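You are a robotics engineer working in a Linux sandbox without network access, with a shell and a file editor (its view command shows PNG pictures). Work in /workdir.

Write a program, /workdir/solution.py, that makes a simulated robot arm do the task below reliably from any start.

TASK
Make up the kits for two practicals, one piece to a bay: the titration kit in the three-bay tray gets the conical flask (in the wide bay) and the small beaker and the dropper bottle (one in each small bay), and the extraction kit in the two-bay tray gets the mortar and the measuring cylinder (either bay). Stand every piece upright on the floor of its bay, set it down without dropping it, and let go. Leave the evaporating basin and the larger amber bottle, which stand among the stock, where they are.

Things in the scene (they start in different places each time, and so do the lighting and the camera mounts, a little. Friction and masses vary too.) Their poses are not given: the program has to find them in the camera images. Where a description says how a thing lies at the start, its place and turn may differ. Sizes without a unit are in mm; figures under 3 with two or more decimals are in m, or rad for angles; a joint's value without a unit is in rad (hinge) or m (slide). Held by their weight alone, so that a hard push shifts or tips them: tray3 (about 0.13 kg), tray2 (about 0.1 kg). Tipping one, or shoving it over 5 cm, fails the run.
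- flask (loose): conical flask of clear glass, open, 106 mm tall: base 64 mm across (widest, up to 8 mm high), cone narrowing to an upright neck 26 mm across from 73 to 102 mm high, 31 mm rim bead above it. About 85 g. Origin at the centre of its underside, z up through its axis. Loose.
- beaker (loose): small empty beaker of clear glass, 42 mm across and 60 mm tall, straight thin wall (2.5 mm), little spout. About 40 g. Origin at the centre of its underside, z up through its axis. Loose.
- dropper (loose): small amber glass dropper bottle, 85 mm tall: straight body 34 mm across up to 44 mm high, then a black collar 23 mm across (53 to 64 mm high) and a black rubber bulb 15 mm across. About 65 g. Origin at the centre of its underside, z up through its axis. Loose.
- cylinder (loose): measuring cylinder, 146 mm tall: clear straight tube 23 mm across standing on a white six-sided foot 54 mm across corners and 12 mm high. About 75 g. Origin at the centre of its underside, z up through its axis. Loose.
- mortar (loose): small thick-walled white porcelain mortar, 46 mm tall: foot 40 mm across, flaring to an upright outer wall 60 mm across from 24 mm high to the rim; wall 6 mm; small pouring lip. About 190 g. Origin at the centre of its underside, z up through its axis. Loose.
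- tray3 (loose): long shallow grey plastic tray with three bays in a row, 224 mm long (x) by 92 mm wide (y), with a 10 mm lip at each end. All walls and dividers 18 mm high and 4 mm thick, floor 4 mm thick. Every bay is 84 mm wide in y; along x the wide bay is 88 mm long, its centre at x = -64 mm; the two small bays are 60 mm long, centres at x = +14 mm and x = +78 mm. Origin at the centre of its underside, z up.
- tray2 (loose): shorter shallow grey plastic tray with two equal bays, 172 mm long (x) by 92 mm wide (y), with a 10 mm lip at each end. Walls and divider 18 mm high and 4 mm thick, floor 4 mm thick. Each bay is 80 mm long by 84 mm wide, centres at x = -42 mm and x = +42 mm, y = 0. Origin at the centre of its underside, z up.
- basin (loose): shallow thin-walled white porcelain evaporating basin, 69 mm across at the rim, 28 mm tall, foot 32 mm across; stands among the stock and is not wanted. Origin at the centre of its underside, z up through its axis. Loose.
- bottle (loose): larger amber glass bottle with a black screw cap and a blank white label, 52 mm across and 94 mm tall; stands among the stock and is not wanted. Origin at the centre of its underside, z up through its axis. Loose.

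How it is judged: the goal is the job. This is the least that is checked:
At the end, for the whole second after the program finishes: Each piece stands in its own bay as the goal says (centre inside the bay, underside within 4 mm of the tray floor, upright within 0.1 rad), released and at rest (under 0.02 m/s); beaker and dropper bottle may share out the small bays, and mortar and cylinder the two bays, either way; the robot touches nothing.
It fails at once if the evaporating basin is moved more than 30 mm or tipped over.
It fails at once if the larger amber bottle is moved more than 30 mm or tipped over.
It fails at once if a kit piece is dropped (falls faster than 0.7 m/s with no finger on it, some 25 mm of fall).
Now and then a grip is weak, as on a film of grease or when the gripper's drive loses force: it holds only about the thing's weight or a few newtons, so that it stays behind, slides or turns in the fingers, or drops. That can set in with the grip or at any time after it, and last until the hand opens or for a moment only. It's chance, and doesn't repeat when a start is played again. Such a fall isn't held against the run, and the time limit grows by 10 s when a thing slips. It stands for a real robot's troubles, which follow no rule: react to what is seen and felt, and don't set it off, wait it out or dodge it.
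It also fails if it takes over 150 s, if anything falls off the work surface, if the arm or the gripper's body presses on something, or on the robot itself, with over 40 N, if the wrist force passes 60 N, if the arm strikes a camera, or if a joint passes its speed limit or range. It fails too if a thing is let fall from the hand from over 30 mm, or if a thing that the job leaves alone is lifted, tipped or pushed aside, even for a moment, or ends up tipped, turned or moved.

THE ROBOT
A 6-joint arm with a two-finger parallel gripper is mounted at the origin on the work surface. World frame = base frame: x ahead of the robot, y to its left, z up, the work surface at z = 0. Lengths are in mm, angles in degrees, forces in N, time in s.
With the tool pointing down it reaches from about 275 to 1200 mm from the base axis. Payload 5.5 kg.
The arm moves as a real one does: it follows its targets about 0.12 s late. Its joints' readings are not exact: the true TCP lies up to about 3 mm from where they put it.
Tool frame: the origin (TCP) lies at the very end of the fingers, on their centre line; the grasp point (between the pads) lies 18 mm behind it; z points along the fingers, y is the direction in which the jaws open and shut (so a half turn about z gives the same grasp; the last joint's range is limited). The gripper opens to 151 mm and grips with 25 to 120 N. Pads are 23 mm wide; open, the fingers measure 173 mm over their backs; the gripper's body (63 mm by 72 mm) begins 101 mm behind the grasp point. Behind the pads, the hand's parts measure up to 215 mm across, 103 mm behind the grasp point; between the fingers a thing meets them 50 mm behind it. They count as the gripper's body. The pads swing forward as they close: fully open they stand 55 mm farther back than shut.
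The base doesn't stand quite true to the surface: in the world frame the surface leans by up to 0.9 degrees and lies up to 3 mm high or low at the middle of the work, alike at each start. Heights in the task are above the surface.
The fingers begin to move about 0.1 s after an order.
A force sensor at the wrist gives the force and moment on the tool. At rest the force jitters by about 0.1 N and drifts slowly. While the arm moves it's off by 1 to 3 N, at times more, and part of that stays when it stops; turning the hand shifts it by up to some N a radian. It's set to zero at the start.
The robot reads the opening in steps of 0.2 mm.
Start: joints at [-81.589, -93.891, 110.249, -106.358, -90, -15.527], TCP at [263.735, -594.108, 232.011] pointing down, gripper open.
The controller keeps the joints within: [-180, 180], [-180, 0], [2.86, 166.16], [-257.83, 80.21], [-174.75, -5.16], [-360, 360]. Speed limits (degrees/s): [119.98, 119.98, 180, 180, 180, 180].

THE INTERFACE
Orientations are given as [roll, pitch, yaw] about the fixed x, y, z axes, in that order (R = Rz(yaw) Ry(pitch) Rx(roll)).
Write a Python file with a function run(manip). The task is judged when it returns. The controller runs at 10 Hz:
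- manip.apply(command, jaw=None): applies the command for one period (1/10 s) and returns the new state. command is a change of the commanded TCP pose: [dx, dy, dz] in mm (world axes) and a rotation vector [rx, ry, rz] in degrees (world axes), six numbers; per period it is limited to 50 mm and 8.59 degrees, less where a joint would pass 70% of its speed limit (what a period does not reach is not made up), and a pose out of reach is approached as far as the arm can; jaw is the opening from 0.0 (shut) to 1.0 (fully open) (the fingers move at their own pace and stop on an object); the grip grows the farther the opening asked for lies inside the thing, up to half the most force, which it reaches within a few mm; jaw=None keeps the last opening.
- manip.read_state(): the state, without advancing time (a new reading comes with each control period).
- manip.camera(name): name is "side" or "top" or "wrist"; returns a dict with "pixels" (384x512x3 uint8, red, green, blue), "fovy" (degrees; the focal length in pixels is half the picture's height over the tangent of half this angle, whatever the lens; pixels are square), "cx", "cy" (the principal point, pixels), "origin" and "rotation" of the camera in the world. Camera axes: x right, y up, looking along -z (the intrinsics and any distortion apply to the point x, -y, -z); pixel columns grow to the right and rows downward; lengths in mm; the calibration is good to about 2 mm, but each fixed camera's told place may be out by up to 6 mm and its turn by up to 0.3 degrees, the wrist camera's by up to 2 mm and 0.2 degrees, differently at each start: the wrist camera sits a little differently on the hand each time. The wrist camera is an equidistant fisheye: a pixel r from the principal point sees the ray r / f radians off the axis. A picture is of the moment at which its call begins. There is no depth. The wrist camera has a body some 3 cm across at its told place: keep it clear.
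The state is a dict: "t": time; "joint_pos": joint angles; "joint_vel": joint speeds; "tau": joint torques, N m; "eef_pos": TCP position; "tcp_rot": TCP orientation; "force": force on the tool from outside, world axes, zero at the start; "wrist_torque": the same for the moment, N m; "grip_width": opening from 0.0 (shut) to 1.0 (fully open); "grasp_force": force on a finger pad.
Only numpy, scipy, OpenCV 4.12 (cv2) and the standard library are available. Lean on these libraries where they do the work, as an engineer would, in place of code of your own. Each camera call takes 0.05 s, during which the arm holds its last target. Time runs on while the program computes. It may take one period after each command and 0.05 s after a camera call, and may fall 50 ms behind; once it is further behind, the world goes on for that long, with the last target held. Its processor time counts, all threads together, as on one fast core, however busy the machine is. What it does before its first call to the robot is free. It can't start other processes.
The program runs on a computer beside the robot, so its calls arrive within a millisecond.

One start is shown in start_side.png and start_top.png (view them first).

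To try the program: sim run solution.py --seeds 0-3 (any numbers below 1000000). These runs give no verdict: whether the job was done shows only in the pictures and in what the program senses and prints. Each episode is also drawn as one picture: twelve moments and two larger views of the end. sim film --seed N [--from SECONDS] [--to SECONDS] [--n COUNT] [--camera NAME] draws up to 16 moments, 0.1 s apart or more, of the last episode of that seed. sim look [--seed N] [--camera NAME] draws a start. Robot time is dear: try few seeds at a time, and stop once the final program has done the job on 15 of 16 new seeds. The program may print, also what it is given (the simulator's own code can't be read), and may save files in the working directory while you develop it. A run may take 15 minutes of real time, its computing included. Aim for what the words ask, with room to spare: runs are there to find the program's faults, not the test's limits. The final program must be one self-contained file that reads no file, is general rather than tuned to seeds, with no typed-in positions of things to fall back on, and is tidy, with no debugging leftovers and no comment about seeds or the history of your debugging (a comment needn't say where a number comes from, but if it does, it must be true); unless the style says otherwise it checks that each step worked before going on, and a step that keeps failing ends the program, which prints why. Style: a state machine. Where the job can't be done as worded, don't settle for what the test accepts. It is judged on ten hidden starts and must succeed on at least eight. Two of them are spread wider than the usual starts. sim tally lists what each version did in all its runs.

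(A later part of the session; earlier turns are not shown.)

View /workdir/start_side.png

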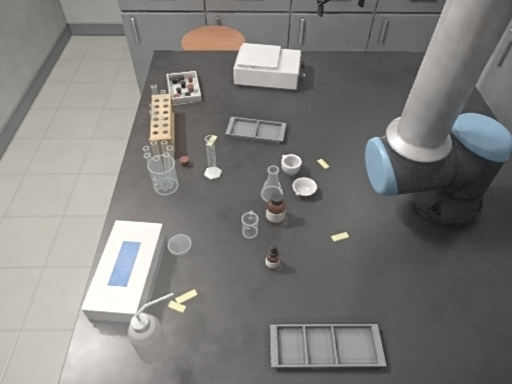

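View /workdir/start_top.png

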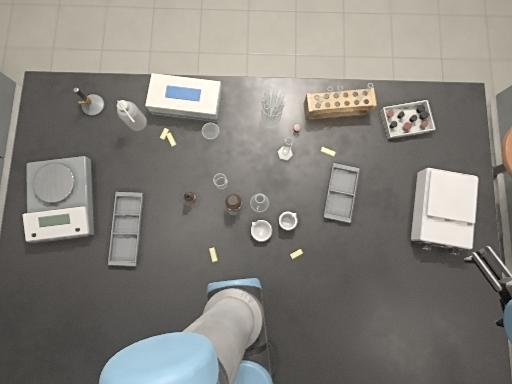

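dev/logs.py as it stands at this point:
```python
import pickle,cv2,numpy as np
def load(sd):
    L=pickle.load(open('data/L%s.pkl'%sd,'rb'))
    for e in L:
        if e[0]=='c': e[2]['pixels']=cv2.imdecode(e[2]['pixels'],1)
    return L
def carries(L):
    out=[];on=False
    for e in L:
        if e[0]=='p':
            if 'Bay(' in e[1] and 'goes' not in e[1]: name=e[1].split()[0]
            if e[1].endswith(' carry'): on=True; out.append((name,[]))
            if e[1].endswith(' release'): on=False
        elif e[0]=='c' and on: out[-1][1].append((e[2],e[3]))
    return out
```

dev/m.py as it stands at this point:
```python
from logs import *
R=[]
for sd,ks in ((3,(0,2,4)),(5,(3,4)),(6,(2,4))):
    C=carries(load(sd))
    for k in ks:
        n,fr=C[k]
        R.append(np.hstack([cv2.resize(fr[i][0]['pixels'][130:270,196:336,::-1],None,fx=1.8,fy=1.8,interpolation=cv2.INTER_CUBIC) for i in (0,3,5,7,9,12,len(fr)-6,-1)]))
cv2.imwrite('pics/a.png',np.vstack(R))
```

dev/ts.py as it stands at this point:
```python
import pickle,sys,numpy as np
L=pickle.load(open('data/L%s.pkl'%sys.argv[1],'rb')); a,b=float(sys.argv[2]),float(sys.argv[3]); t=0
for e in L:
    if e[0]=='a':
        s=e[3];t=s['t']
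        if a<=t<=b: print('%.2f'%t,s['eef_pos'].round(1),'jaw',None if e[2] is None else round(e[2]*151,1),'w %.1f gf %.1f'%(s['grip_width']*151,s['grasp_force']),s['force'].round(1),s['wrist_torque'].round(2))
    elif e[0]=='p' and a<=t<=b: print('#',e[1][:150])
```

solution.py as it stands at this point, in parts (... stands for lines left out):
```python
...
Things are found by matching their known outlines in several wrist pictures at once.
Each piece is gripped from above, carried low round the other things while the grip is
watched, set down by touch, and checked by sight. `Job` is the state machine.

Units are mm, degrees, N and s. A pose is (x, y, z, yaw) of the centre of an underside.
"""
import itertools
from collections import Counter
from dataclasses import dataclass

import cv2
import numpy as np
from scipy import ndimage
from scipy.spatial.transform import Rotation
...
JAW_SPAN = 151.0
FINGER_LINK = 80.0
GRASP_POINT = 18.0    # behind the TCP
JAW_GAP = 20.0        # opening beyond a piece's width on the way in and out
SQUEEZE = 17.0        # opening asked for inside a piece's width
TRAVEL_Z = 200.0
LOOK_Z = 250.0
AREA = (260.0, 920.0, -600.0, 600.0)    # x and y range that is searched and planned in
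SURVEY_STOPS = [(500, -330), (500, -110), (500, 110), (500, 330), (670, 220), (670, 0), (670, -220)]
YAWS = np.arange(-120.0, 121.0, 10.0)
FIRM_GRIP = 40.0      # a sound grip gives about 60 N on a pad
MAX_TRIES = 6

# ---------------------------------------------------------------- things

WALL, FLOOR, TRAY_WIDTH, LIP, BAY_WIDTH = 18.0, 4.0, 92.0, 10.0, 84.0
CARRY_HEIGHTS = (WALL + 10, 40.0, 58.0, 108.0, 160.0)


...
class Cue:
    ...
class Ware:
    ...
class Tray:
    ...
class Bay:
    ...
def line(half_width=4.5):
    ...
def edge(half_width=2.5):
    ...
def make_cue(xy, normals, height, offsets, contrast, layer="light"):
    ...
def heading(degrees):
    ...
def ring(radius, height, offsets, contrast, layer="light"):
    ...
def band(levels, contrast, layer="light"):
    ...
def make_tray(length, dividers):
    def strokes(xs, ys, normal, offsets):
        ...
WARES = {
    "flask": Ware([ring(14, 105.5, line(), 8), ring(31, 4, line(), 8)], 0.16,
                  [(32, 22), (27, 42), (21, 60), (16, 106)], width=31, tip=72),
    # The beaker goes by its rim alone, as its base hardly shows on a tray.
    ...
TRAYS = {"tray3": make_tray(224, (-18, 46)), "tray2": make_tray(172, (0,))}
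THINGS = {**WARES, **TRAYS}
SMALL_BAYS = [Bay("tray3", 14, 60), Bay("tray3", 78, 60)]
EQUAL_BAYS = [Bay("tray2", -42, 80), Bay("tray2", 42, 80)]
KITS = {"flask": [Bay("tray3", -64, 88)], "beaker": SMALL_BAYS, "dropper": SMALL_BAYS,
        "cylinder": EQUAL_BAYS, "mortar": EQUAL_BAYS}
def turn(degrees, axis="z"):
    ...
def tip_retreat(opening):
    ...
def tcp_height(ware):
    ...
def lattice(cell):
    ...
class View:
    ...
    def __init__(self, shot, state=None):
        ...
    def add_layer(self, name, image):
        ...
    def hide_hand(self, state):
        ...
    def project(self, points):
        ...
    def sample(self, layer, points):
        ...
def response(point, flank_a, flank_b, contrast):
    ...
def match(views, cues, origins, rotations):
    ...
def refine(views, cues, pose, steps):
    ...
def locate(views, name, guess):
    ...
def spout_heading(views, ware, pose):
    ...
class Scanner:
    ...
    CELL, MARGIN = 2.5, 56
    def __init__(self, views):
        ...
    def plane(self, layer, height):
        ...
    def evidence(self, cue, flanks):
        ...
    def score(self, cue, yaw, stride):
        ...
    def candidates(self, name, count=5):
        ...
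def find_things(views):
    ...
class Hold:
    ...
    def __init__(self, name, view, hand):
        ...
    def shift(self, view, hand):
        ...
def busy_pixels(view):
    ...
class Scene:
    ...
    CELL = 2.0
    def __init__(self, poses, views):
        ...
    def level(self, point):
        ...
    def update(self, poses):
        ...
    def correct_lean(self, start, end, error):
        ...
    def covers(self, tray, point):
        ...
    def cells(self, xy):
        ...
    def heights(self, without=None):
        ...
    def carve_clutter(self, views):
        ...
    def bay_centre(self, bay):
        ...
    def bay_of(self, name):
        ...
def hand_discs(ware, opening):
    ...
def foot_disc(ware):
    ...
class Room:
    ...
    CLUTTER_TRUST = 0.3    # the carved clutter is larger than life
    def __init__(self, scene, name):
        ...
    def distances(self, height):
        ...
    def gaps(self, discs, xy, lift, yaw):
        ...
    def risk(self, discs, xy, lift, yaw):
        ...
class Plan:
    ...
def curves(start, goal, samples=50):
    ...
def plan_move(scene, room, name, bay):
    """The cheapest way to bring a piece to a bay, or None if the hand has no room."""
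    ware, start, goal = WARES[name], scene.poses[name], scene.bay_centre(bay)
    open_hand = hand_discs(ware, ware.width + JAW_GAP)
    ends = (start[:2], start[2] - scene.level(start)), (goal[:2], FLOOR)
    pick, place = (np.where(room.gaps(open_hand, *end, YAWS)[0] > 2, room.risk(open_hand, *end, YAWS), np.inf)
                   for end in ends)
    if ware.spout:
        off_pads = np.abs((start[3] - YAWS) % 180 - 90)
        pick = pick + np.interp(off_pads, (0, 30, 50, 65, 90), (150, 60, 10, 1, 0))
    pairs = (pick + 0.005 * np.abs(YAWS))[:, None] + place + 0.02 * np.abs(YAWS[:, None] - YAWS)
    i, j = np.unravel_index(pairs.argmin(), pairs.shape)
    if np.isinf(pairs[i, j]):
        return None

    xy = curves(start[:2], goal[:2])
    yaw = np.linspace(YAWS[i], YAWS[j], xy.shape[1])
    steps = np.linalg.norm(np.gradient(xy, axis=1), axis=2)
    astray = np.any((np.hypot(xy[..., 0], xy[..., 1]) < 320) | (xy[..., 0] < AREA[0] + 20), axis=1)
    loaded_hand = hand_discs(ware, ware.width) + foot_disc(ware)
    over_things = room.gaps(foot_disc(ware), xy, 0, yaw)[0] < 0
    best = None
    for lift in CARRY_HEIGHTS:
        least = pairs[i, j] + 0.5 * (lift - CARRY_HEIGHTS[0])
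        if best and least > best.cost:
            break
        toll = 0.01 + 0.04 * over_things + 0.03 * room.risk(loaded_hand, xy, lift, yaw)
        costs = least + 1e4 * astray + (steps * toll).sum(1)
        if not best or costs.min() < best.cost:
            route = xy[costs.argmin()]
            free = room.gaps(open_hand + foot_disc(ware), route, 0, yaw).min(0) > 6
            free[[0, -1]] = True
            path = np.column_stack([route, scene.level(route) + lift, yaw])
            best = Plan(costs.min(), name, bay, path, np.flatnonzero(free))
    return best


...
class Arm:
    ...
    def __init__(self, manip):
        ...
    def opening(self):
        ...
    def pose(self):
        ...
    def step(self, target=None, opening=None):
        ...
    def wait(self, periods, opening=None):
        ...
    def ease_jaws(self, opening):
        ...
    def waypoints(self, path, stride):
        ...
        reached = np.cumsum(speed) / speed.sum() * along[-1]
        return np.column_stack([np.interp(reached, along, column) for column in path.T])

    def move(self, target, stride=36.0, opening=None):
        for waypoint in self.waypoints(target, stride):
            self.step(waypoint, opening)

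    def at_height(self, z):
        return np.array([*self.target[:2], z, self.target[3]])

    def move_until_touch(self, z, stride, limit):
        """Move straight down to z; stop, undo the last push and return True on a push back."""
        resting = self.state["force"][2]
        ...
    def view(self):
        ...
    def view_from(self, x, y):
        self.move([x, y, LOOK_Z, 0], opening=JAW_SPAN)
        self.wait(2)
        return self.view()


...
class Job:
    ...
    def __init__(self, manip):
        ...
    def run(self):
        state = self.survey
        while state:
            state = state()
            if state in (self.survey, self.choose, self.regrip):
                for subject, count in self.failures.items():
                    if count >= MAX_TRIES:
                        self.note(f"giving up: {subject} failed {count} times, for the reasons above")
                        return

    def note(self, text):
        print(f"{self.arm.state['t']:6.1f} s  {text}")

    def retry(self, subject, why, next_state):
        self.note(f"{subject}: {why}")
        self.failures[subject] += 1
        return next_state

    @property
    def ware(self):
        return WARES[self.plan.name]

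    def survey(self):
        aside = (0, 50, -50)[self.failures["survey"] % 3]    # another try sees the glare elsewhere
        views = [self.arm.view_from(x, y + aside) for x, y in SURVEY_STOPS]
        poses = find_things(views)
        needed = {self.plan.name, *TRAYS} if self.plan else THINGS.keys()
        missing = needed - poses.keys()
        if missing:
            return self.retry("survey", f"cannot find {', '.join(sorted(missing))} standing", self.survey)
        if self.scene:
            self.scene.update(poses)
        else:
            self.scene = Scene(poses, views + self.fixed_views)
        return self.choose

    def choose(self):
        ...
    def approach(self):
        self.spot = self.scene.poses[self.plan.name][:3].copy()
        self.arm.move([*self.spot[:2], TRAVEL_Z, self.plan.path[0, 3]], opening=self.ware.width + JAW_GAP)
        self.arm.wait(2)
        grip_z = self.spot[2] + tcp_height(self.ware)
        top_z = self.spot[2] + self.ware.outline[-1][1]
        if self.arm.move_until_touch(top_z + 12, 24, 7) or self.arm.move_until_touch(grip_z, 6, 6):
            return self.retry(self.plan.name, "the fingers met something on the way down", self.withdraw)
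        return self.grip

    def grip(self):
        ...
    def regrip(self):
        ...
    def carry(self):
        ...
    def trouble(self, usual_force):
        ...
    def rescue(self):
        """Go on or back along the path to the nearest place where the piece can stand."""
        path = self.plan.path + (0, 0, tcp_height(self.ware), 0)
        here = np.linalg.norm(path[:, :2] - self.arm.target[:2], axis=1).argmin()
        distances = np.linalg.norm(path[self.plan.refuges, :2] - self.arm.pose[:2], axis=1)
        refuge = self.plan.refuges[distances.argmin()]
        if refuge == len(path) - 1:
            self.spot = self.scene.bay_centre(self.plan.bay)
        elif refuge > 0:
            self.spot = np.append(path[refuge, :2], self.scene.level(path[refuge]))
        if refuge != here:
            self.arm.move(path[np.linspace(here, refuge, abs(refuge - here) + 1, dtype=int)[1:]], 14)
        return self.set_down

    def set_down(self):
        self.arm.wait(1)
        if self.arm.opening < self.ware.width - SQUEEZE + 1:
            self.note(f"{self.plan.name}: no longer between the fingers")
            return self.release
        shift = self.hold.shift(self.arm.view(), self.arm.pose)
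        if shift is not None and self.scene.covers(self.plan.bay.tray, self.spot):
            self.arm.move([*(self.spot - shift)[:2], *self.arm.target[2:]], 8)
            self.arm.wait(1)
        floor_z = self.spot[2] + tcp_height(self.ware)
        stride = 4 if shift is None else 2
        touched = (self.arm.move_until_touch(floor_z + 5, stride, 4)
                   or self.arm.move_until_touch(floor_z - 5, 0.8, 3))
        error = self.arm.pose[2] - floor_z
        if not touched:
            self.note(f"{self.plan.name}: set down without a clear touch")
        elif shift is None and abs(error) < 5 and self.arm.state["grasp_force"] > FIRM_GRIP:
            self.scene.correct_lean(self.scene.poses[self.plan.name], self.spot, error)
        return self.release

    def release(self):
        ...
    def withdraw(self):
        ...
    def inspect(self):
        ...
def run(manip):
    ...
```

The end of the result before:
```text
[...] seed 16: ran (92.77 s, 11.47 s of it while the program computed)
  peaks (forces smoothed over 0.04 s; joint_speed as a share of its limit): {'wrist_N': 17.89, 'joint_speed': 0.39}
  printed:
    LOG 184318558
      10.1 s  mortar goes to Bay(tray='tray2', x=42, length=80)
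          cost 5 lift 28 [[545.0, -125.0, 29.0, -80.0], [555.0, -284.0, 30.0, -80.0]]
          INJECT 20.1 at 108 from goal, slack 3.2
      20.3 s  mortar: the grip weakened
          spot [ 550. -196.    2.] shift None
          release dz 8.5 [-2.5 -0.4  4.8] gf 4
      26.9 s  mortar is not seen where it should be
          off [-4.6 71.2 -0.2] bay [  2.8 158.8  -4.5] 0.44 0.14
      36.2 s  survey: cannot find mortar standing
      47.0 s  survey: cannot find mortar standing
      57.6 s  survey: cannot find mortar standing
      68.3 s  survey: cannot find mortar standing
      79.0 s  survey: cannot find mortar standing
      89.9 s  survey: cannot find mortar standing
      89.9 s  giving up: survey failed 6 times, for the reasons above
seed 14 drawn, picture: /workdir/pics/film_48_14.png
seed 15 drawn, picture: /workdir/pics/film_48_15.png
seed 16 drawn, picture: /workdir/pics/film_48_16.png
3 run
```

```bash
cd /workdir; cat > dev/m.py <<'E'
from logs import *
R=[]
for sd,t0,t1 in ((14,46.2,54.6),(16,19.9,27)):
    fr=[e for e in load(sd) if e[0]=='c' and t0<e[3]['t']<t1]; print([round(e[3]['t'],1) for e in fr])
    fr=(fr+fr[-1:]*6)[:6] if len(fr)<=6 else fr[-6:]
    R.append(np.hstack([e[2]['pixels'][40:330,100:412,::-1] for e in fr]))
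cv2.imwrite('pics/a.png',np.vstack(R))
E
python3 dev/m.py; python3 dev/ts.py 16 20 23.8; sim film --seed 14 --from 46.2 --to 52 --n 12 --camera wrist; sim film --seed 16 --from 20 --to 24.4 --n 12 --camera wrist
```

View /workdir/pics/a.png

```text
[46.3, 46.5, 47.3, 47.5, 53.3, 54.5]
[20.0, 20.2, 21.1, 21.3, 25.7, 26.9]
20.03 [ 548.9 -185.2   43.6] jaw None w 58.7 gf 64.2 [-0.7  1.6 -3.1] [0.34 0.03 0.01]
#       INJECT 20.1 at 108 from goal, slack 3.2
20.18 [ 550.2 -205.    43.7] jaw 61.9 w 58.7 gf 64.2 [-1.1  2.8 -2.8] [0.34 0.07 0.01]
20.33 [ 551.6 -224.9   43.9] jaw None w 61.9 gf 0.0 [-0.6  1.4  1.2] [0.27 0.06 0.02]
#   20.3 s  mortar: the grip weakened
# 20.3 rescue
20.43 [ 552.6 -238.4   44. ] jaw None w 61.9 gf 0.0 [-0.4 -2.  -0.2] [-0.45 -0.01  0.02]
20.53 [ 552.7 -241.3   44. ] jaw None w 61.9 gf 0.0 [-0.4 -1.2  0.2] [-0.19  0.01  0.02]
20.63 [ 552.4 -237.9   43.9] jaw None w 61.9 gf 0.0 [-1.  -0.7  0.1] [-0.11  0.04  0.03]
20.73 [ 552.  -230.9   43.9] jaw None w 61.9 gf 0.0 [-0.9 -0.2  0.1] [-0.08  0.04  0.01]
20.83 [ 551.3 -221.4   43.9] jaw None w 61.9 gf 0.0 [-1.4 -0.4  0.2] [-0.02  0.05  0.03]
20.93 [ 550.7 -211.5   43.8] jaw None w 61.9 gf 0.0 [-1.2 -0.1 -0.6] [0.07 0.04 0.02]
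21.03 [ 550.1 -203.8   43.8] jaw None w 61.9 gf 0.0 [-1.2  0.2  0.1] [0.09 0.05 0.02]
21.13 [ 549.8 -198.9   43.8] jaw None w 61.9 gf 0.0 [-1.1  0.8  0.1] [0.11 0.04 0.01]
#       spot [ 550. -196.    2.] shift None
# 21.1 set_down
21.28 [ 549.7 -196.4   43.8] jaw None w 61.9 gf 0.0 [-1.2  0.2  0.2] [0.03 0.04 0.02]
21.43 [ 549.7 -196.2   43.7] jaw None w 61.9 gf 0.0 [-1.2 -0.2  0.1] [0.01 0.04 0.02]
21.53 [ 549.7 -196.2   43.2] jaw None w 61.9 gf 0.0 [-1.3 -0.4  0.4] [-0.    0.04  0.02]
21.63 [ 549.7 -196.2   41.9] jaw None w 61.9 gf 0.0 [-0.6  0.3  0.4] [0.01 0.04 0.02]
21.73 [ 549.7 -196.2   39.7] jaw None w 61.9 gf 0.0 [-0.9  0.2  0.6] [0.   0.03 0.01]
21.83 [ 549.7 -196.2   36.5] jaw None w 61.9 gf 0.0 [-1.5  0.7  0.5] [0.02 0.05 0.02]
21.93 [ 549.9 -196.3   33. ] jaw None w 61.9 gf 0.4 [-0.5  0.7  1.3] [ 0.13 -0.19  0.02]
22.03 [ 549.7 -196.2   29.2] jaw None w 61.9 gf 1.5 [-2.8 -0.1  2.5] [0.04 0.68 0.01]
22.13 [ 549.8 -196.4   26. ] jaw None w 61.9 gf 4.1 [-2.8  0.1  7.2] [-0.06  0.88  0.03]
22.23 [ 549.7 -196.4   24.2] jaw None w 61.9 gf 3.9 [-2.5 -0.4  4.8] [-0.15  0.64  0.03]
# 22.2 release
#       release dz 8.5 [-2.5 -0.4  4.8] gf 4
22.33 [ 549.6 -196.2   25.3] jaw 66.9 w 61.9 gf 3.1 [-1.   0.1 -0.6] [-0.06  0.01  0.02]
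22.43 [ 549.7 -196.2   26. ] jaw 71.9 w 66.9 gf 0.0 [-1.4 -0.3 -0.1] [-0.01  0.03  0.02]
22.53 [ 549.7 -196.2   26. ] jaw 76.9 w 72.0 gf 0.0 [-1.2 -0.3 -0.3] [-0.02  0.03  0.02]
22.63 [ 549.7 -196.2   26. ] jaw 81.9 w 76.9 gf 0.0 [-1.2 -0.2 -0.3] [-0.01  0.04  0.03]
22.73 [ 549.6 -196.2   26. ] jaw None w 81.9 gf 0.0 [-1.3 -0.3 -0.3] [-0.01  0.04  0.02]
22.83 [ 549.7 -196.2   26. ] jaw None w 81.9 gf 0.0 [-1.2 -0.2 -0.3] [-0.01  0.04  0.02]
# 22.8 withdraw
22.93 [ 549.5 -196.1   26.5] jaw None w 81.9 gf 0.0 [-0.9 -0.3 -0.5] [-0.    0.05  0.03]
23.03 [ 549.4 -196.    29.7] jaw None w 81.9 gf 0.0 [-1.  -0.2 -0.9] [0.02 0.06 0.02]
23.13 [ 549.4 -196.    38.1] jaw None w 81.9 gf 0.0 [-2.1 -0.5 -1.5] [0.02 0.05 0.01]
23.23 [ 549.4 -196.    52.7] jaw None w 81.9 gf 0.0 [-1.4 -0.1  0.3] [0.   0.04 0.02]
23.33 [ 549.6 -196.2   73.1] jaw None w 81.9 gf 0.0 [-1.2 -1.1  0.1] [-0.    0.01  0.01]
23.43 [ 549.8 -196.3   97. ] jaw None w 81.9 gf 0.0 [ 0.1 -2.4  0.8] [0.01 0.04 0.03]
23.53 [ 549.9 -196.4  121.8] jaw None w 81.9 gf 0.0 [-1.6 -1.6  0.4] [-0.01  0.04  0.03]
23.63 [ 550.  -196.4  146.2] jaw None w 81.9 gf 0.0 [-0.1 -0.9  1. ] [0.01 0.02 0.01]
23.73 [ 550.1 -196.5  167.9] jaw None w 81.9 gf 0.0 [-1.5 -0.1  1. ] [0.   0.04 0.02]
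picture: /workdir/pics/part_0_14.png
picture: /workdir/pics/part_1_16.png
```

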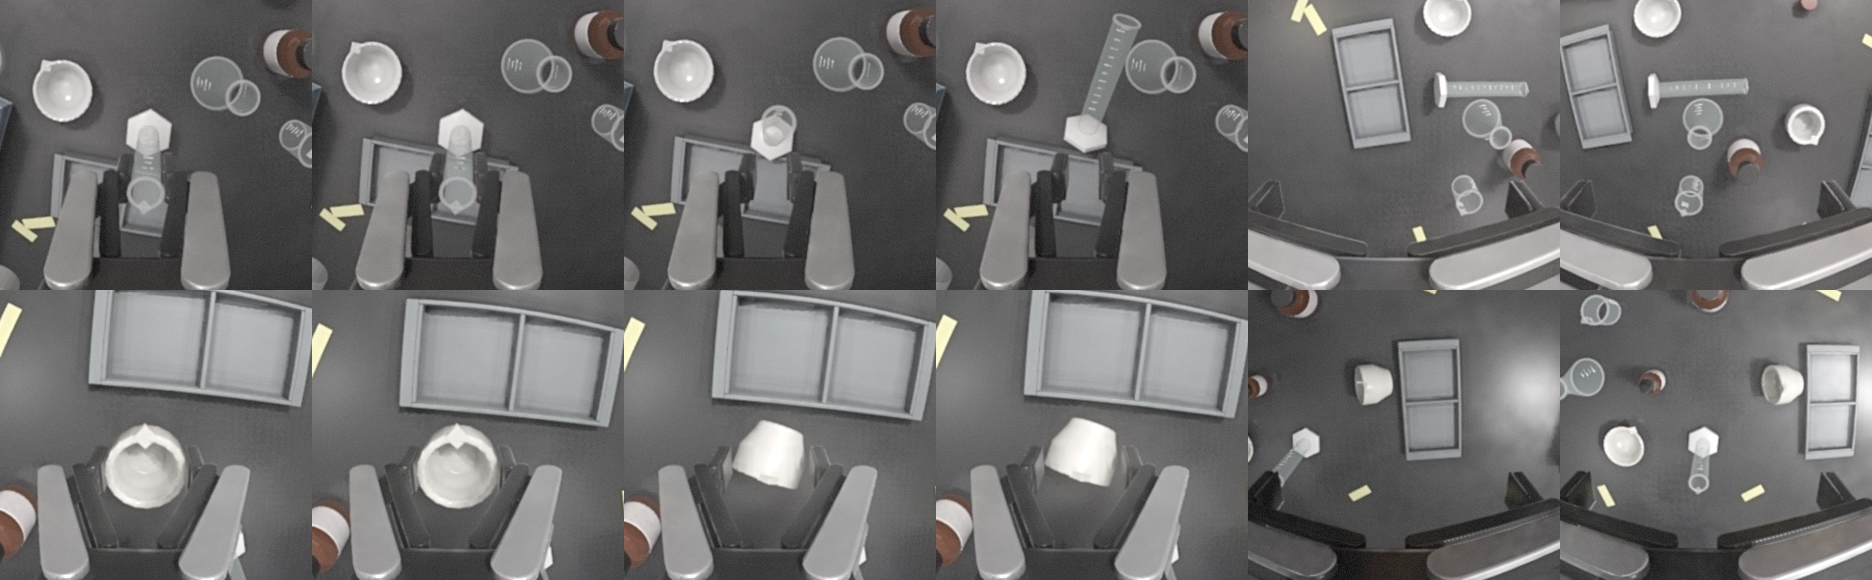

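```bash
cd /workdir; python3 - <<'E'
s=open('solution.py').read()
def rep(a,b):
    global s
    assert s.count(a)==1,a
    s=s.replace(a,b)
rep("AREA = (260.0,","AREA = (200.0,")
rep("MAX_TRIES = 6\n","MAX_TRIES = 6         # for each piece\nMAX_SURVEYS = 3       # that fail\n")
rep('''    astray = np.any((np.hypot(xy[..., 0], xy[..., 1]) < 320) | (xy[..., 0] < AREA[0] + 20), axis=1)
''','''    reach = np.linalg.norm(xy, axis=2)
    astray = (reach.min(1) < min(330, reach[0, 0], reach[0, -1]) - 5) | (xy[..., 0].min(1) < AREA[0] + 30)
''')
rep('''    def at_height(self''','''    def go_to(self, target, opening):
        """Move and settle, making up for any way lost to the controller's speed limits."""
        self.move(target, opening=opening)
        self.wait(2)
        if np.abs(self.pose[:3] - self.target[:3]).max() > 3:
            self.wait(2)
            self.target = self.pose
            self.move(target, 20)
            self.wait(2)

    def at_height(self''')
rep('''        self.move([x, y, LOOK_Z, 0], opening=JAW_SPAN)
        self.wait(2)
''','''        self.go_to([x, y, LOOK_Z, 0], JAW_SPAN)
''')
rep('''        self.arm.move([*self.spot[:2], TRAVEL_Z, self.plan.path[0, 3]], opening=self.ware.width + JAW_GAP)
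        self.arm.wait(2)
''','''        self.arm.go_to([*self.spot[:2], TRAVEL_Z, self.plan.path[0, 3]], self.ware.width + JAW_GAP)
''')
rep('''        if refuge != here:
            self.arm.move(path[np.linspace(here, refuge, abs(refuge - here) + 1, dtype=int)[1:]], 14)
''','''        if refuge != here:
            direction = np.sign(refuge - here)
            for waypoint in self.arm.waypoints(path[np.arange(here, refuge, direction) + direction], 14):
                if self.hand_is_empty:
                    self.spot = np.append(self.arm.pose[:2], self.scene.level(self.arm.pose))
                    break
                self.arm.step(waypoint)
''')
rep("if self.arm.opening < self.ware.width - SQUEEZE + 1:","if self.hand_is_empty:")
rep('''    def survey(self):''','''    @property
    def hand_is_empty(self):
        return self.arm.opening < self.ware.width - SQUEEZE + 1

    def survey(self):''')
a=s.index("        while state:"); b=s.index("    def note(")
s=s[:a]+'''        while state:
            state = state()
            if state in (self.survey, self.choose, self.regrip) and self.out_of_tries():
                return

    def out_of_tries(self):
        for subject, reasons in self.failures.items():
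            if len(reasons) >= (MAX_SURVEYS if subject == "survey" else MAX_TRIES):
                self.note(f"giving up after {len(reasons)} failed tries; {subject}: {reasons[-1]}")
                return True
        return False

'''+s[b:]
rep("self.failures[subject] += 1","self.failures[subject].append(why)")
rep('self.failures["survey"] % 3','len(self.failures["survey"]) % 3')
rep("import Counter","import defaultdict"); rep("Counter()","defaultdict(list)")
open('solution.py','w').write(s)
E
cat solution.py; awk 'length>120' solution.py
```

```text
"""Make up the titration and extraction kits: five pieces into the bays of two trays.

Things are found by matching their known outlines in several wrist pictures at once.
Each piece is gripped from above, carried low round the other things while the grip is
watched, set down by touch, and checked by sight. `Job` is the state machine.

Units are mm, degrees, N and s. A pose is (x, y, z, yaw) of the centre of an underside.
"""
import itertools
from collections import defaultdict
from dataclasses import dataclass

import cv2
import numpy as np
from scipy import ndimage
from scipy.spatial.transform import Rotation

cv2.setNumThreads(1)

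# ---------------------------------------------------------------- robot and work area

JAW_SPAN = 151.0
FINGER_LINK = 80.0
GRASP_POINT = 18.0    # behind the TCP
JAW_GAP = 20.0        # opening beyond a piece's width on the way in and out
SQUEEZE = 17.0        # opening asked for inside a piece's width
TRAVEL_Z = 200.0
LOOK_Z = 250.0
AREA = (200.0, 920.0, -600.0, 600.0)    # x and y range that is searched and planned in
SURVEY_STOPS = [(500, -330), (500, -110), (500, 110), (500, 330), (670, 220), (670, 0), (670, -220)]
YAWS = np.arange(-120.0, 121.0, 10.0)
FIRM_GRIP = 40.0      # a sound grip gives about 60 N on a pad
MAX_TRIES = 6         # for each piece
MAX_SURVEYS = 3       # that fail

# ---------------------------------------------------------------- things

WALL, FLOOR, TRAY_WIDTH, LIP, BAY_WIDTH = 18.0, 4.0, 92.0, 10.0, 84.0
CARRY_HEIGHTS = (WALL + 10, 40.0, 58.0, 108.0, 160.0)


@dataclass
class Cue:
    """Probes along one feature: each point should outshine both of its flanks."""
    layer: str
    contrast: float
    points: np.ndarray    # (3, n, 3): the points, one flank, the other flank


@dataclass
class Ware:
    """A round thing."""
    cues: list
    min_match: float
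    outline: list             # (radius, height) of the columns that enclose it, tallest last
    width: float = 0.0        # between the pads
    tip: float = 0.0          # height of the fingertips on it
    spout: float = 0.0        # distance of its spout from the axis
    held_cues: list = None    # to use instead of `cues` while it is between the fingers
    swing: float = 32.0       # how far these can follow a swing between the pads


@dataclass
class Tray:
    cues: list
    length: float
    min_match: float = 0.25


@dataclass(frozen=True)
class Bay:
    tray: str
    x: float
    length: float


def line(half_width=4.5):
    return 0.0, -half_width, half_width


def edge(half_width=2.5):
    return -half_width, half_width, half_width


def make_cue(xy, normals, height, offsets, contrast, layer="light"):
    flat = np.stack([xy + offset * normals for offset in offsets])
    return Cue(layer, contrast, np.dstack([flat, np.full(flat.shape[:2], height)]).astype(np.float32))


def heading(degrees):
    return np.stack([np.cos(np.radians(degrees)), np.sin(np.radians(degrees))], -1)


def ring(radius, height, offsets, contrast, layer="light"):
    normals = heading(np.arange(0, 360, 15))
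    return make_cue(radius * normals, normals, height, offsets, contrast, layer)


def band(levels, contrast, layer="light"):
    """A cue on the side of a held piece that faces the camera; `levels` are (radius, height)."""
    normals = heading(np.arange(-50, 51, 10))
    points = [np.column_stack([radius * normals, np.full(len(normals), height)]) for radius, height in levels]
    return Cue(layer, contrast, np.array(points, np.float32))


def make_tray(length, dividers):
    def strokes(xs, ys, normal, offsets):
        xy = np.array(list(itertools.product(xs, ys)), float)
        return make_cue(xy, np.array([normal(x) for x, _ in xy], float), WALL, offsets, 12)

    end, across = length / 2, np.linspace(-32, 32, 6)
    return Tray([strokes(np.linspace(14 - end, end - 14, 12), (-44, 44), lambda x: (0, 1), line()),
                 strokes(dividers, across, lambda x: (1, 0), line()),
                 strokes((-end - LIP, end + LIP), across, lambda x: (np.sign(x), 0), edge()),
                 strokes((4 - end, end - 4), across, lambda x: (-np.sign(x), 0), edge())], length)


WARES = {
    "flask": Ware([ring(14, 105.5, line(), 8), ring(31, 4, line(), 8)], 0.16,
                  [(32, 22), (27, 42), (21, 60), (16, 106)], width=31, tip=72),
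    # The beaker goes by its rim alone, as its base hardly shows on a tray.
    "beaker": Ware([ring(20, 59.5, line(3.2), 6)], 0.38,
                   [(26, 60)], width=42, tip=22, spout=24,
                   held_cues=[ring(20, 59.5, line(), 12), ring(20, 3.5, line(), 12)]),
    "dropper": Ware([ring(17, 40.5, edge(3), 12, "amber"), ring(13, 48.5, (0, -11, 8), 12, "amber")], 0.15,
                    [(17, 52), (12, 85)], width=34, tip=24, swing=0,
                    held_cues=[band([(17, 35), (17, 43), (17, 43)], 30),
                               band([(16, 46), (17, 35), (11.5, 62)], 12, "amber")]),
    "cylinder": Ware([ring(11, 146, line(4), 12), ring(25, 12, edge(4.5), 40)], 0.28,
                     [(27, 12), (16, 146)], width=23, tip=100, spout=15),
    "mortar": Ware([ring(30, 45, edge(), 40), ring(24, 45, edge(-2.5), 20)], 0.36,
                   [(35, 46)], width=60, tip=20, spout=33),
    "basin": Ware([ring(34.5, 28, edge(), 40), ring(34.5, 28, (-17, 5, 5), 50), ring(33, 28, line(6), 6)], 0.3,
                  [(40, 28)]),
    "bottle": Ware([ring(26, 56, edge(3), 12, "amber"), ring(21, 66, (0, -17, 9), 12, "amber")], 0.18,
                   [(26, 74), (17, 94)]),
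}
TRAYS = {"tray3": make_tray(224, (-18, 46)), "tray2": make_tray(172, (0,))}
THINGS = {**WARES, **TRAYS}

SMALL_BAYS = [Bay("tray3", 14, 60), Bay("tray3", 78, 60)]
EQUAL_BAYS = [Bay("tray2", -42, 80), Bay("tray2", 42, 80)]
KITS = {"flask": [Bay("tray3", -64, 88)], "beaker": SMALL_BAYS, "dropper": SMALL_BAYS,
        "cylinder": EQUAL_BAYS, "mortar": EQUAL_BAYS}


def turn(degrees, axis="z"):
    return Rotation.from_euler(axis, degrees, degrees=True).as_matrix()


def tip_retreat(opening):
    """How far the fingertips stand behind the TCP at this opening."""
    return FINGER_LINK - np.sqrt(FINGER_LINK ** 2 - (opening / 2) ** 2)


def tcp_height(ware):
    """Height of the TCP over the underside of a gripped piece."""
    return ware.tip - tip_retreat(ware.width)


def lattice(cell):
    return np.arange(AREA[0], AREA[1], cell, np.float32), np.arange(AREA[2], AREA[3], cell, np.float32)


# ---------------------------------------------------------------- seeing

class View:
    """One picture, looked up by world points. Unseen places read NaN.

    Give the robot's state for the wrist camera, which is a fisheye and sees the hand.
    """

    def __init__(self, shot, state=None):
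        self.fisheye = state is not None
        self.origin = np.asarray(shot["origin"], np.float32)
        self.rotation = turn(shot["rotation"], "xyz").astype(np.float32)
        self.rgb = cv2.GaussianBlur(shot["pixels"].astype(np.float32), (0, 0), 0.7)
        self.focal = float(self.rgb.shape[0] / 2 / np.tan(np.radians(shot["fovy"]) / 2))
        self.centre = float(shot["cx"]), float(shot["cy"])
        self.hidden = np.zeros(self.rgb.shape[:2], np.uint8)
        if self.fisheye:
            self.hide_hand(state)
        red, green, blue = cv2.split(self.rgb)
        self.layers = {}
        self.add_layer("light", (red + green + blue) / 3)
        self.add_layer("amber", 200 * (red - green) / (red + green + 30))

    def add_layer(self, name, image):
        self.layers[name] = np.where(self.hidden, np.float32("nan"), image.astype(np.float32))

    def hide_hand(self, state):
        half = max(state["grip_width"], 0) * JAW_SPAN / 2
        tip = -tip_retreat(2 * half)
        links = ((half + 10, tip - 38), (half + 36, tip - 44), (half + 36, tip - 70), (8, -130), (38, -160))
        parts = [list(itertools.product((-24, 24), (-38, 38), (-132, -200)))]
        for side in (-1, 1):
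            parts.append(list(itertools.product((-12, 12), (side * half, side * (half + 12)), (tip - 1, tip - 70))))
            parts.append([(x, side * y, z) for x in (-14, 20) for y, z in links])
        for corners in parts:
            world = np.array(corners) @ turn(state["tcp_rot"], "xyz").T + state["eef_pos"]
            pixels = np.column_stack(self.project(world)).round().astype(np.int32)
            cv2.fillConvexPoly(self.hidden, cv2.convexHull(pixels), 1)

    def project(self, points):
        local = (np.asarray(points, np.float32) - self.origin).reshape(-1, 3) @ self.rotation
        x, y, z = np.ascontiguousarray(local.T).reshape(3, *np.shape(points)[:-1])
        if self.fisheye:
            r = np.sqrt(x * x + y * y) + 1e-6
            scale = self.focal * np.arctan2(r, -z) / r
        else:
            scale = self.focal / -z
        return self.centre[0] + scale * x, self.centre[1] - scale * y

    def sample(self, layer, points):
        u, v = self.project(points)
        rows = (-1, u.shape[-1])
        return cv2.remap(self.layers[layer], u.reshape(rows), v.reshape(rows), cv2.INTER_LINEAR,
                         borderValue=np.nan).reshape(u.shape)


def response(point, flank_a, flank_b, contrast):
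    step = np.maximum(point - np.maximum(flank_a, flank_b) - 1, 0)
    return step / (step + contrast)


def match(views, cues, origins, rotations):
    """How well the cues show in the views, from 0 to 1, for each placing of a model."""
    scores = []
    for cue in cues:
        world = cue.points @ rotations.transpose(0, 2, 1)[:, None] + origins[:, None, None]
        values = np.stack([view.sample(cue.layer, world) for view in views])
        found = response(values[:, :, 0], values[:, :, 1], values[:, :, 2], cue.contrast)
        seen = np.isfinite(found).sum(0)
        # The mean of square roots favours a whole outline over a bright part of one.
        root = np.sqrt(np.nansum(found, 0) * seen).sum(1) / np.maximum(seen.sum(1), 1)
        scores.append(root ** 2 * seen.mean(1) / (seen.mean(1) + 0.3) + 0.02)
    return np.prod(scores, 0) ** (1 / len(cues))


def refine(views, cues, pose, steps):
    """Climb from a pose to the nearest best match. Returns the pose and its score."""
    moves = np.array(list(itertools.product(*[(0, -s, s) if s else (0,) for s in steps])))
    pose = np.array(pose, float)
    for scale in (1, 0.5, 0.25):
        for _ in range(4):
            trials = pose + scale * moves
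            scores = match(views, cues, trials[:, :3], turn(trials[:, 3:]))
            pose = trials[scores.argmax()]
            if scores.argmax() == 0:
                break
    return pose, scores.max()


def locate(views, name, guess):
    """Pose and score of a thing near a guess. The yaw of a round thing is where its spout points."""
    thing = THINGS[name]
    pose, score = refine(views, thing.cues, guess, (2, 2, 3, 1 if name in TRAYS else 0))
    if name in WARES and thing.spout:
        pose[3] = spout_heading(views, thing, pose)
    return pose, score


def spout_heading(views, ware, pose):
    angles = np.arange(0, 360, 5)
    points = np.column_stack([ware.spout * heading(angles), np.full(len(angles), ware.outline[-1][1])])
    light = np.stack([view.sample("light", points + pose[:3]) for view in views])
    bump = response(light, np.roll(light, 5, 1), np.roll(light, -5, 1), 20)
    return angles[ndimage.uniform_filter1d(np.nansum(bump, 0), 3, mode="wrap").argmax()]


class Scanner:
    """Proposes poses over the whole area by sliding cues over pictures laid on level planes."""
    CELL, MARGIN = 2.5, 56

    def __init__(self, views):
        self.views = views
        self.xs, self.ys = lattice(self.CELL)
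        self.planes, self.maps = {}, {}

    def plane(self, layer, height):
        if (layer, height) not in self.planes:
            grid = np.stack(np.broadcast_arrays(self.xs[:, None], self.ys, np.float32(height)), -1)
            images = np.stack([view.sample(layer, grid) for view in self.views])
            self.planes[layer, height] = images, np.isfinite(images).sum(0, dtype=np.float32) + 0.5
        return self.planes[layer, height]

    def evidence(self, cue, flanks):
        height = float(cue.points[0, 0, 2])
        key = cue.layer, cue.contrast, height, tuple(sorted(map(tuple, flanks)))
        if key not in self.maps:
            images, seen = self.plane(cue.layer, height)
            total = np.zeros_like(seen)
            for image in images:
                a, b = (np.roll(image, (-i, -j), (0, 1)) for i, j in flanks)
                total += cv2.dilate(np.fmax(response(image, a, b, cue.contrast), 0), None)
            self.maps[key] = np.pad(total / seen, self.MARGIN)
        return self.maps[key]

    def score(self, cue, yaw, stride):
        points = (cue.points @ turn(yaw).T)[..., :2] / self.CELL
        cells = points[0].round().astype(int) + self.MARGIN
        flanks = (points[1:] - points[0]).round().astype(int).transpose(1, 0, 2).tolist()
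        return sum(self.evidence(cue, pair)[i:i + len(self.xs):stride, j:j + len(self.ys):stride]
                   for (i, j), pair in zip(cells, flanks))

    def candidates(self, name, count=5):
        yaws, stride = (np.arange(0.0, 360, 3), 2) if name in TRAYS else ([0.0], 1)
        volume = [np.prod([self.score(cue, yaw, stride) for cue in THINGS[name].cues], 0) for yaw in yaws]
        best, best_yaw = np.max(volume, 0), np.argmax(volume, 0)
        for _ in range(count):
            i, j = np.unravel_index(best.argmax(), best.shape)
            yield self.xs[i * stride], self.ys[j * stride], 0.0, yaws[best_yaw[i, j]]
            cv2.circle(best, (int(j), int(i)), int(20 / self.CELL / stride), 0, -1)


def find_things(views):
    """Poses of the things that can be seen standing; the best match claims a place first."""
    scanner = Scanner(views)
    fits = [(name, *locate(views, name, guess)) for name in THINGS for guess in scanner.candidates(name)]
    poses = {}
    for name, pose, score in sorted(fits, key=lambda fit: -fit[2]):
        rivals = [other for key, other in poses.items() if (key in TRAYS) == (name in TRAYS)]
        taken = any(np.hypot(*(pose - other)[:2]) < (80 if name in TRAYS else 30) for other in rivals)
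        if name not in poses and score > THINGS[name].min_match and abs(pose[2]) < 16 and not taken:
            poses[name] = pose
    return poses


class Hold:
    """Follows a gripped piece in the wrist picture: how far it has slid and swung between the pads."""

    def __init__(self, name, view, hand):
        ware = WARES[name]
        self.cues = ware.held_cues or ware.cues
        pose, _ = refine([view], self.cues, hand - (0, 0, tcp_height(ware), 0), (2, 2, 0, 0))
        foot = (pose[:3] - hand[:3]) @ turn(hand[3])
        pivot = np.array([foot[0], foot[1], GRASP_POINT])
        grids = np.meshgrid(np.arange(-7.5, 33, 1.5), np.arange(-ware.swing, ware.swing + 1, 2))
        slides, swings = (grid.ravel() for grid in grids)
        self.rotations = turn(swings[:, None], "y")
        self.feet = pivot + self.rotations @ (foot - pivot) - slides[:, None] * self.rotations[:, :, 2]
< truncated lines 342-486 >
...o the known things, and to the clutter."""
        ahead, aside = heading(yaw), heading(yaw + 90)
        least = np.inf
        for x, y, bottom, radius in discs:
            cells = self.scene.cells(xy + x * ahead + y * aside)
            least = np.minimum(least, self.distances(lift + bottom)[:, cells[..., 0], cells[..., 1]] - radius)
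        return least

    def risk(self, discs, xy, lift, yaw):
        known, clutter = self.gaps(discs, xy, lift, yaw)
        return 200 * (np.exp(-known / 4) + self.CLUTTER_TRUST * np.exp(-clutter.clip(-4) / 4))


@dataclass
class Plan:
    cost: float
    name: str
    bay: Bay
    path: np.ndarray       # places of the piece's underside, with the hand's yaw
    refuges: np.ndarray    # indices of the places where it could be set down


def curves(start, goal, samples=50):
    """A fan of quadratic Bezier curves between two points."""
    along = goal - start
    aside = np.array([-along[1], along[0]]) / max(np.hypot(*along), 1e-6)
    controls = np.array([start + u * along + v * aside
                         for u in (0.5, -0.3, 0.1, 0.9, 1.3) for v in np.arange(-400, 401, 25)])
    t = np.linspace(0, 1, samples)[:, None]
    return (1 - t) ** 2 * start + 2 * t * (1 - t) * controls[:, None] + t ** 2 * goal


def plan_move(scene, room, name, bay):
    """The cheapest way to bring a piece to a bay, or None if the hand has no room."""
    ware, start, goal = WARES[name], scene.poses[name], scene.bay_centre(bay)
    open_hand = hand_discs(ware, ware.width + JAW_GAP)
    ends = (start[:2], start[2] - scene.level(start)), (goal[:2], FLOOR)
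    pick, place = (np.where(room.gaps(open_hand, *end, YAWS)[0] > 2, room.risk(open_hand, *end, YAWS), np.inf)
                   for end in ends)
    if ware.spout:
        off_pads = np.abs((start[3] - YAWS) % 180 - 90)
        pick = pick + np.interp(off_pads, (0, 30, 50, 65, 90), (150, 60, 10, 1, 0))
    pairs = (pick + 0.005 * np.abs(YAWS))[:, None] + place + 0.02 * np.abs(YAWS[:, None] - YAWS)
    i, j = np.unravel_index(pairs.argmin(), pairs.shape)
    if np.isinf(pairs[i, j]):
        return None

    xy = curves(start[:2], goal[:2])
    yaw = np.linspace(YAWS[i], YAWS[j], xy.shape[1])
    steps = np.linalg.norm(np.gradient(xy, axis=1), axis=2)
    reach = np.linalg.norm(xy, axis=2)
    astray = (reach.min(1) < min(330, reach[0, 0], reach[0, -1]) - 5) | (xy[..., 0].min(1) < AREA[0] + 30)
    loaded_hand = hand_discs(ware, ware.width) + foot_disc(ware)
    over_things = room.gaps(foot_disc(ware), xy, 0, yaw)[0] < 0
    best = None
    for lift in CARRY_HEIGHTS:
        least = pairs[i, j] + 0.5 * (lift - CARRY_HEIGHTS[0])
        if best and least > best.cost:
            break
        toll = 0.01 + 0.04 * over_things + 0.03 * room.risk(loaded_hand, xy, lift, yaw)
        costs = least + 1e4 * astray + (steps * toll).sum(1)
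        if not best or costs.min() < best.cost:
            route = xy[costs.argmin()]
            free = room.gaps(open_hand + foot_disc(ware), route, 0, yaw).min(0) > 6
            free[[0, -1]] = True
            path = np.column_stack([route, scene.level(route) + lift, yaw])
            best = Plan(costs.min(), name, bay, path, np.flatnonzero(free))
    return best


# ---------------------------------------------------------------- moving

class Arm:
    """Smooth moves of the hand, which always points down. `target` is (x, y, z, yaw)."""

    def __init__(self, manip):
        self.manip = manip
        self.state = manip.read_state()
        self.target = self.pose

    @property
    def opening(self):
        return self.state["grip_width"] * JAW_SPAN

    @property
    def pose(self):
        return np.append(self.state["eef_pos"], self.state["tcp_rot"][2])

    def step(self, target=None, opening=None):
        change = np.zeros(4) if target is None else target - self.target
        self.target = self.target + change
        jaw = None if opening is None else opening / JAW_SPAN
        self.state = self.manip.apply([*change[:3], 0, 0, change[3]], jaw)

    def wait(self, periods, opening=None):
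        for _ in range(periods):
            self.step(opening=opening)

    def ease_jaws(self, opening):
        count = int(np.ceil(abs(opening - self.opening) / 5))
        for step in np.linspace(self.opening, opening, count + 1)[1:]:
            self.step(opening=step)

    def waypoints(self, path, stride):
        """Targets along a polyline from here, eased in and out, at most `stride` apart."""
        path = np.vstack([self.target, path])
        along = np.append(0, np.cumsum(np.linalg.norm(np.diff(path, axis=0) * (1, 1, 1, 5), axis=1) + 1e-6))
        ramp = min(4.0, np.sqrt(4 * along[-1] / stride))
        count = int(np.ceil(along[-1] / stride + ramp))
        middle = np.arange(count) + 0.5
        speed = np.minimum(1, np.minimum(middle, count - middle) / ramp)
        reached = np.cumsum(speed) / speed.sum() * along[-1]
        return np.column_stack([np.interp(reached, along, column) for column in path.T])

    def move(self, target, stride=36.0, opening=None):
        for waypoint in self.waypoints(target, stride):
            self.step(waypoint, opening)

    def go_to(self, target, opening):
        """Move and settle, making up for any way lost to the controller's speed limits."""
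        self.move(target, opening=opening)
        self.wait(2)
        if np.abs(self.pose[:3] - self.target[:3]).max() > 3:
            self.wait(2)
            self.target = self.pose
            self.move(target, 20)
            self.wait(2)

    def at_height(self, z):
        return np.array([*self.target[:2], z, self.target[3]])

    def move_until_touch(self, z, stride, limit):
        """Move straight down to z; stop, undo the last push and return True on a push back."""
        resting = self.state["force"][2]
        for waypoint in self.waypoints(self.at_height(z), stride):
            self.step(waypoint)
            if self.state["force"][2] - resting > limit:
                self.step(self.at_height(self.state["eef_pos"][2]))
                return True
        return False

    def view(self):
        shot = self.manip.camera("wrist")
        return View(shot, self.state)

    def view_from(self, x, y):
        self.go_to([x, y, LOOK_Z, 0], JAW_SPAN)
        return self.view()


# ---------------------------------------------------------------- the job

class Job:
    """Each state is a method that does one step, checks it, and returns the next state.

    survey -> choose -> approach -> grip -> carry -> set_down -> release -> withdraw -> inspect -> choose ...
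    A weak grip leads to regrip, trouble on the way to rescue, and a piece that is not seen to survey.
    """

    def __init__(self, manip):
        self.arm = Arm(manip)
        self.fixed_views = [View(manip.camera(name)) for name in ("top", "side")]
        self.scene = None
        self.plan = None
        self.hold = None
        self.spot = None    # where the piece in hand is to stand
        self.failures = defaultdict(list)

    def run(self):
        state = self.survey
        while state:
            state = state()
            if state in (self.survey, self.choose, self.regrip) and self.out_of_tries():
                return

    def out_of_tries(self):
        for subject, reasons in self.failures.items():
            if len(reasons) >= (MAX_SURVEYS if subject == "survey" else MAX_TRIES):
                self.note(f"giving up after {len(reasons)} failed tries; {subject}: {reasons[-1]}")
                return True
        return False

    def note(self, text):
        print(f"{self.arm.state['t']:6.1f} s  {text}")

    def retry(self, subject, why, next_state):
        self.note(f"{subject}: {why}")
        self.failures[subject].append(why)
        return next_state

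    @property
    def ware(self):
        return WARES[self.plan.name]

    @property
    def hand_is_empty(self):
        return self.arm.opening < self.ware.width - SQUEEZE + 1

    def survey(self):
        aside = (0, 50, -50)[len(self.failures["survey"]) % 3]    # another try sees the glare elsewhere
        views = [self.arm.view_from(x, y + aside) for x, y in SURVEY_STOPS]
        poses = find_things(views)
        needed = {self.plan.name, *TRAYS} if self.plan else THINGS.keys()
        missing = needed - poses.keys()
        if missing:
            return self.retry("survey", f"cannot find {', '.join(sorted(missing))} standing", self.survey)
        if self.scene:
            self.scene.update(poses)
        else:
            self.scene = Scene(poses, views + self.fixed_views)
        return self.choose

    def choose(self):
        seated = {name: self.scene.bay_of(name) for name in KITS}
        waiting = [name for name in KITS if not seated[name]]
        if not waiting:
            self.note("both kits are made up")
            return None
        plans = []
        for name in waiting:
            room = Room(self.scene, name)
            plans += [plan_move(self.scene, room, name, bay) for bay in KITS[name] if bay not in seated.values()]
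        self.plan = min(filter(None, plans), key=lambda plan: plan.cost, default=None)
        if not self.plan:
            return self.retry("survey", f"no room for the hand at {', '.join(waiting)}", self.survey)
        self.note(f"{self.plan.name} goes to {self.plan.bay}")
        return self.approach

    def approach(self):
        self.spot = self.scene.poses[self.plan.name][:3].copy()
        self.arm.go_to([*self.spot[:2], TRAVEL_Z, self.plan.path[0, 3]], self.ware.width + JAW_GAP)
        grip_z = self.spot[2] + tcp_height(self.ware)
        top_z = self.spot[2] + self.ware.outline[-1][1]
        if self.arm.move_until_touch(top_z + 12, 24, 7) or self.arm.move_until_touch(grip_z, 6, 6):
            return self.retry(self.plan.name, "the fingers met something on the way down", self.withdraw)
        return self.grip

    def grip(self):
        width = self.ware.width
        self.arm.ease_jaws(width - 5)
        self.arm.wait(4, opening=width - SQUEEZE)
        if abs(self.arm.opening - width) > 6:
            return self.retry(self.plan.name, f"the jaws stopped at {self.arm.opening:.0f} mm", self.release)
        if self.arm.state["grasp_force"] < FIRM_GRIP:
            return self.retry(self.plan.name, "the grip is weak", self.regrip)
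        self.hold = Hold(self.plan.name, self.arm.view(), self.arm.pose)
        return self.carry

    def regrip(self):
        self.arm.ease_jaws(self.ware.width + JAW_GAP / 2)
        self.arm.wait(2)
        return self.grip

    def carry(self):
        path = self.plan.path + (0, 0, tcp_height(self.ware), 0)
        usual_force = None
        for leg, stride in ((path[:1], 10), (path, 22)):
            for waypoint in self.arm.waypoints(leg, stride):
                self.arm.step(waypoint)
                trouble = self.trouble(usual_force)
                if trouble:
                    return self.retry(self.plan.name, trouble, self.rescue)
            usual_force = self.arm.state["force"]
        self.spot = self.scene.bay_centre(self.plan.bay)
        return self.set_down

    def trouble(self, usual_force):
        state = self.arm.state
        if state["grasp_force"] < FIRM_GRIP:
            return "the grip weakened"
        if usual_force is not None and np.linalg.norm(state["force"] - usual_force) > 9:
            return "something pushed on the hand"
        if self.hold.shift(self.arm.view(), self.arm.pose) is not None:
            return "it moved in the fingers"
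        return None

    def rescue(self):
        """Go on or back along the path to the nearest place where the piece can stand."""
        path = self.plan.path + (0, 0, tcp_height(self.ware), 0)
        here = np.linalg.norm(path[:, :2] - self.arm.target[:2], axis=1).argmin()
        distances = np.linalg.norm(path[self.plan.refuges, :2] - self.arm.pose[:2], axis=1)
        refuge = self.plan.refuges[distances.argmin()]
        if refuge == len(path) - 1:
            self.spot = self.scene.bay_centre(self.plan.bay)
        elif refuge > 0:
            self.spot = np.append(path[refuge, :2], self.scene.level(path[refuge]))
        if refuge != here:
            direction = np.sign(refuge - here)
            for waypoint in self.arm.waypoints(path[np.arange(here, refuge, direction) + direction], 14):
                if self.hand_is_empty:
                    self.spot = np.append(self.arm.pose[:2], self.scene.level(self.arm.pose))
                    break
                self.arm.step(waypoint)
        return self.set_down

    def set_down(self):
        self.arm.wait(1)
        if self.hand_is_empty:
            self.note(f"{self.plan.name}: no longer between the fingers")
            return self.release
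        shift = self.hold.shift(self.arm.view(), self.arm.pose)
        if shift is not None and self.scene.covers(self.plan.bay.tray, self.spot):
            self.arm.move([*(self.spot - shift)[:2], *self.arm.target[2:]], 8)
            self.arm.wait(1)
        floor_z = self.spot[2] + tcp_height(self.ware)
        stride = 4 if shift is None else 2
        touched = (self.arm.move_until_touch(floor_z + 5, stride, 4)
                   or self.arm.move_until_touch(floor_z - 5, 0.8, 3))
        error = self.arm.pose[2] - floor_z
        if not touched:
            self.note(f"{self.plan.name}: set down without a clear touch")
        elif shift is None and abs(error) < 5 and self.arm.state["grasp_force"] > FIRM_GRIP:
            self.scene.correct_lean(self.scene.poses[self.plan.name], self.spot, error)
        return self.release

    def release(self):
        self.arm.ease_jaws(max(self.arm.opening, self.ware.width) + JAW_GAP)
        self.arm.wait(2)
        return self.withdraw

    def withdraw(self):
        self.arm.move(self.arm.at_height(TRAVEL_Z), 28)
        return self.inspect

    def inspect(self):
        """Look again at the piece and at everything near it."""
        name, (x, y) = self.plan.name, self.spot[:2]
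        views = [self.arm.view_from(max(x - 30, 330), y + side * np.copysign(1, y)) for side in (40, -110)]
        near = [key for key, pose in self.scene.poses.items()
                if key != name and np.hypot(*(pose[:2] - (x, y))) < (150 if key in TRAYS else 100)]
        fits = {key: locate(views, key, self.scene.poses[key]) for key in near}
        fits[name] = locate(views, name, [*self.spot, 0])
        for key, (pose, score) in fits.items():
            if score < THINGS[key].min_match or abs(pose[2] - self.scene.level(pose)) > 12:
                self.note(f"{key} is not seen where it should be")
                return self.survey
        self.scene.update({key: pose for key, (pose, _) in fits.items()})
        self.note(f"{name} stands {'in' if self.scene.bay_of(name) else 'outside'} its bay")
        return self.choose


def run(manip):
    Job(manip).run()
```

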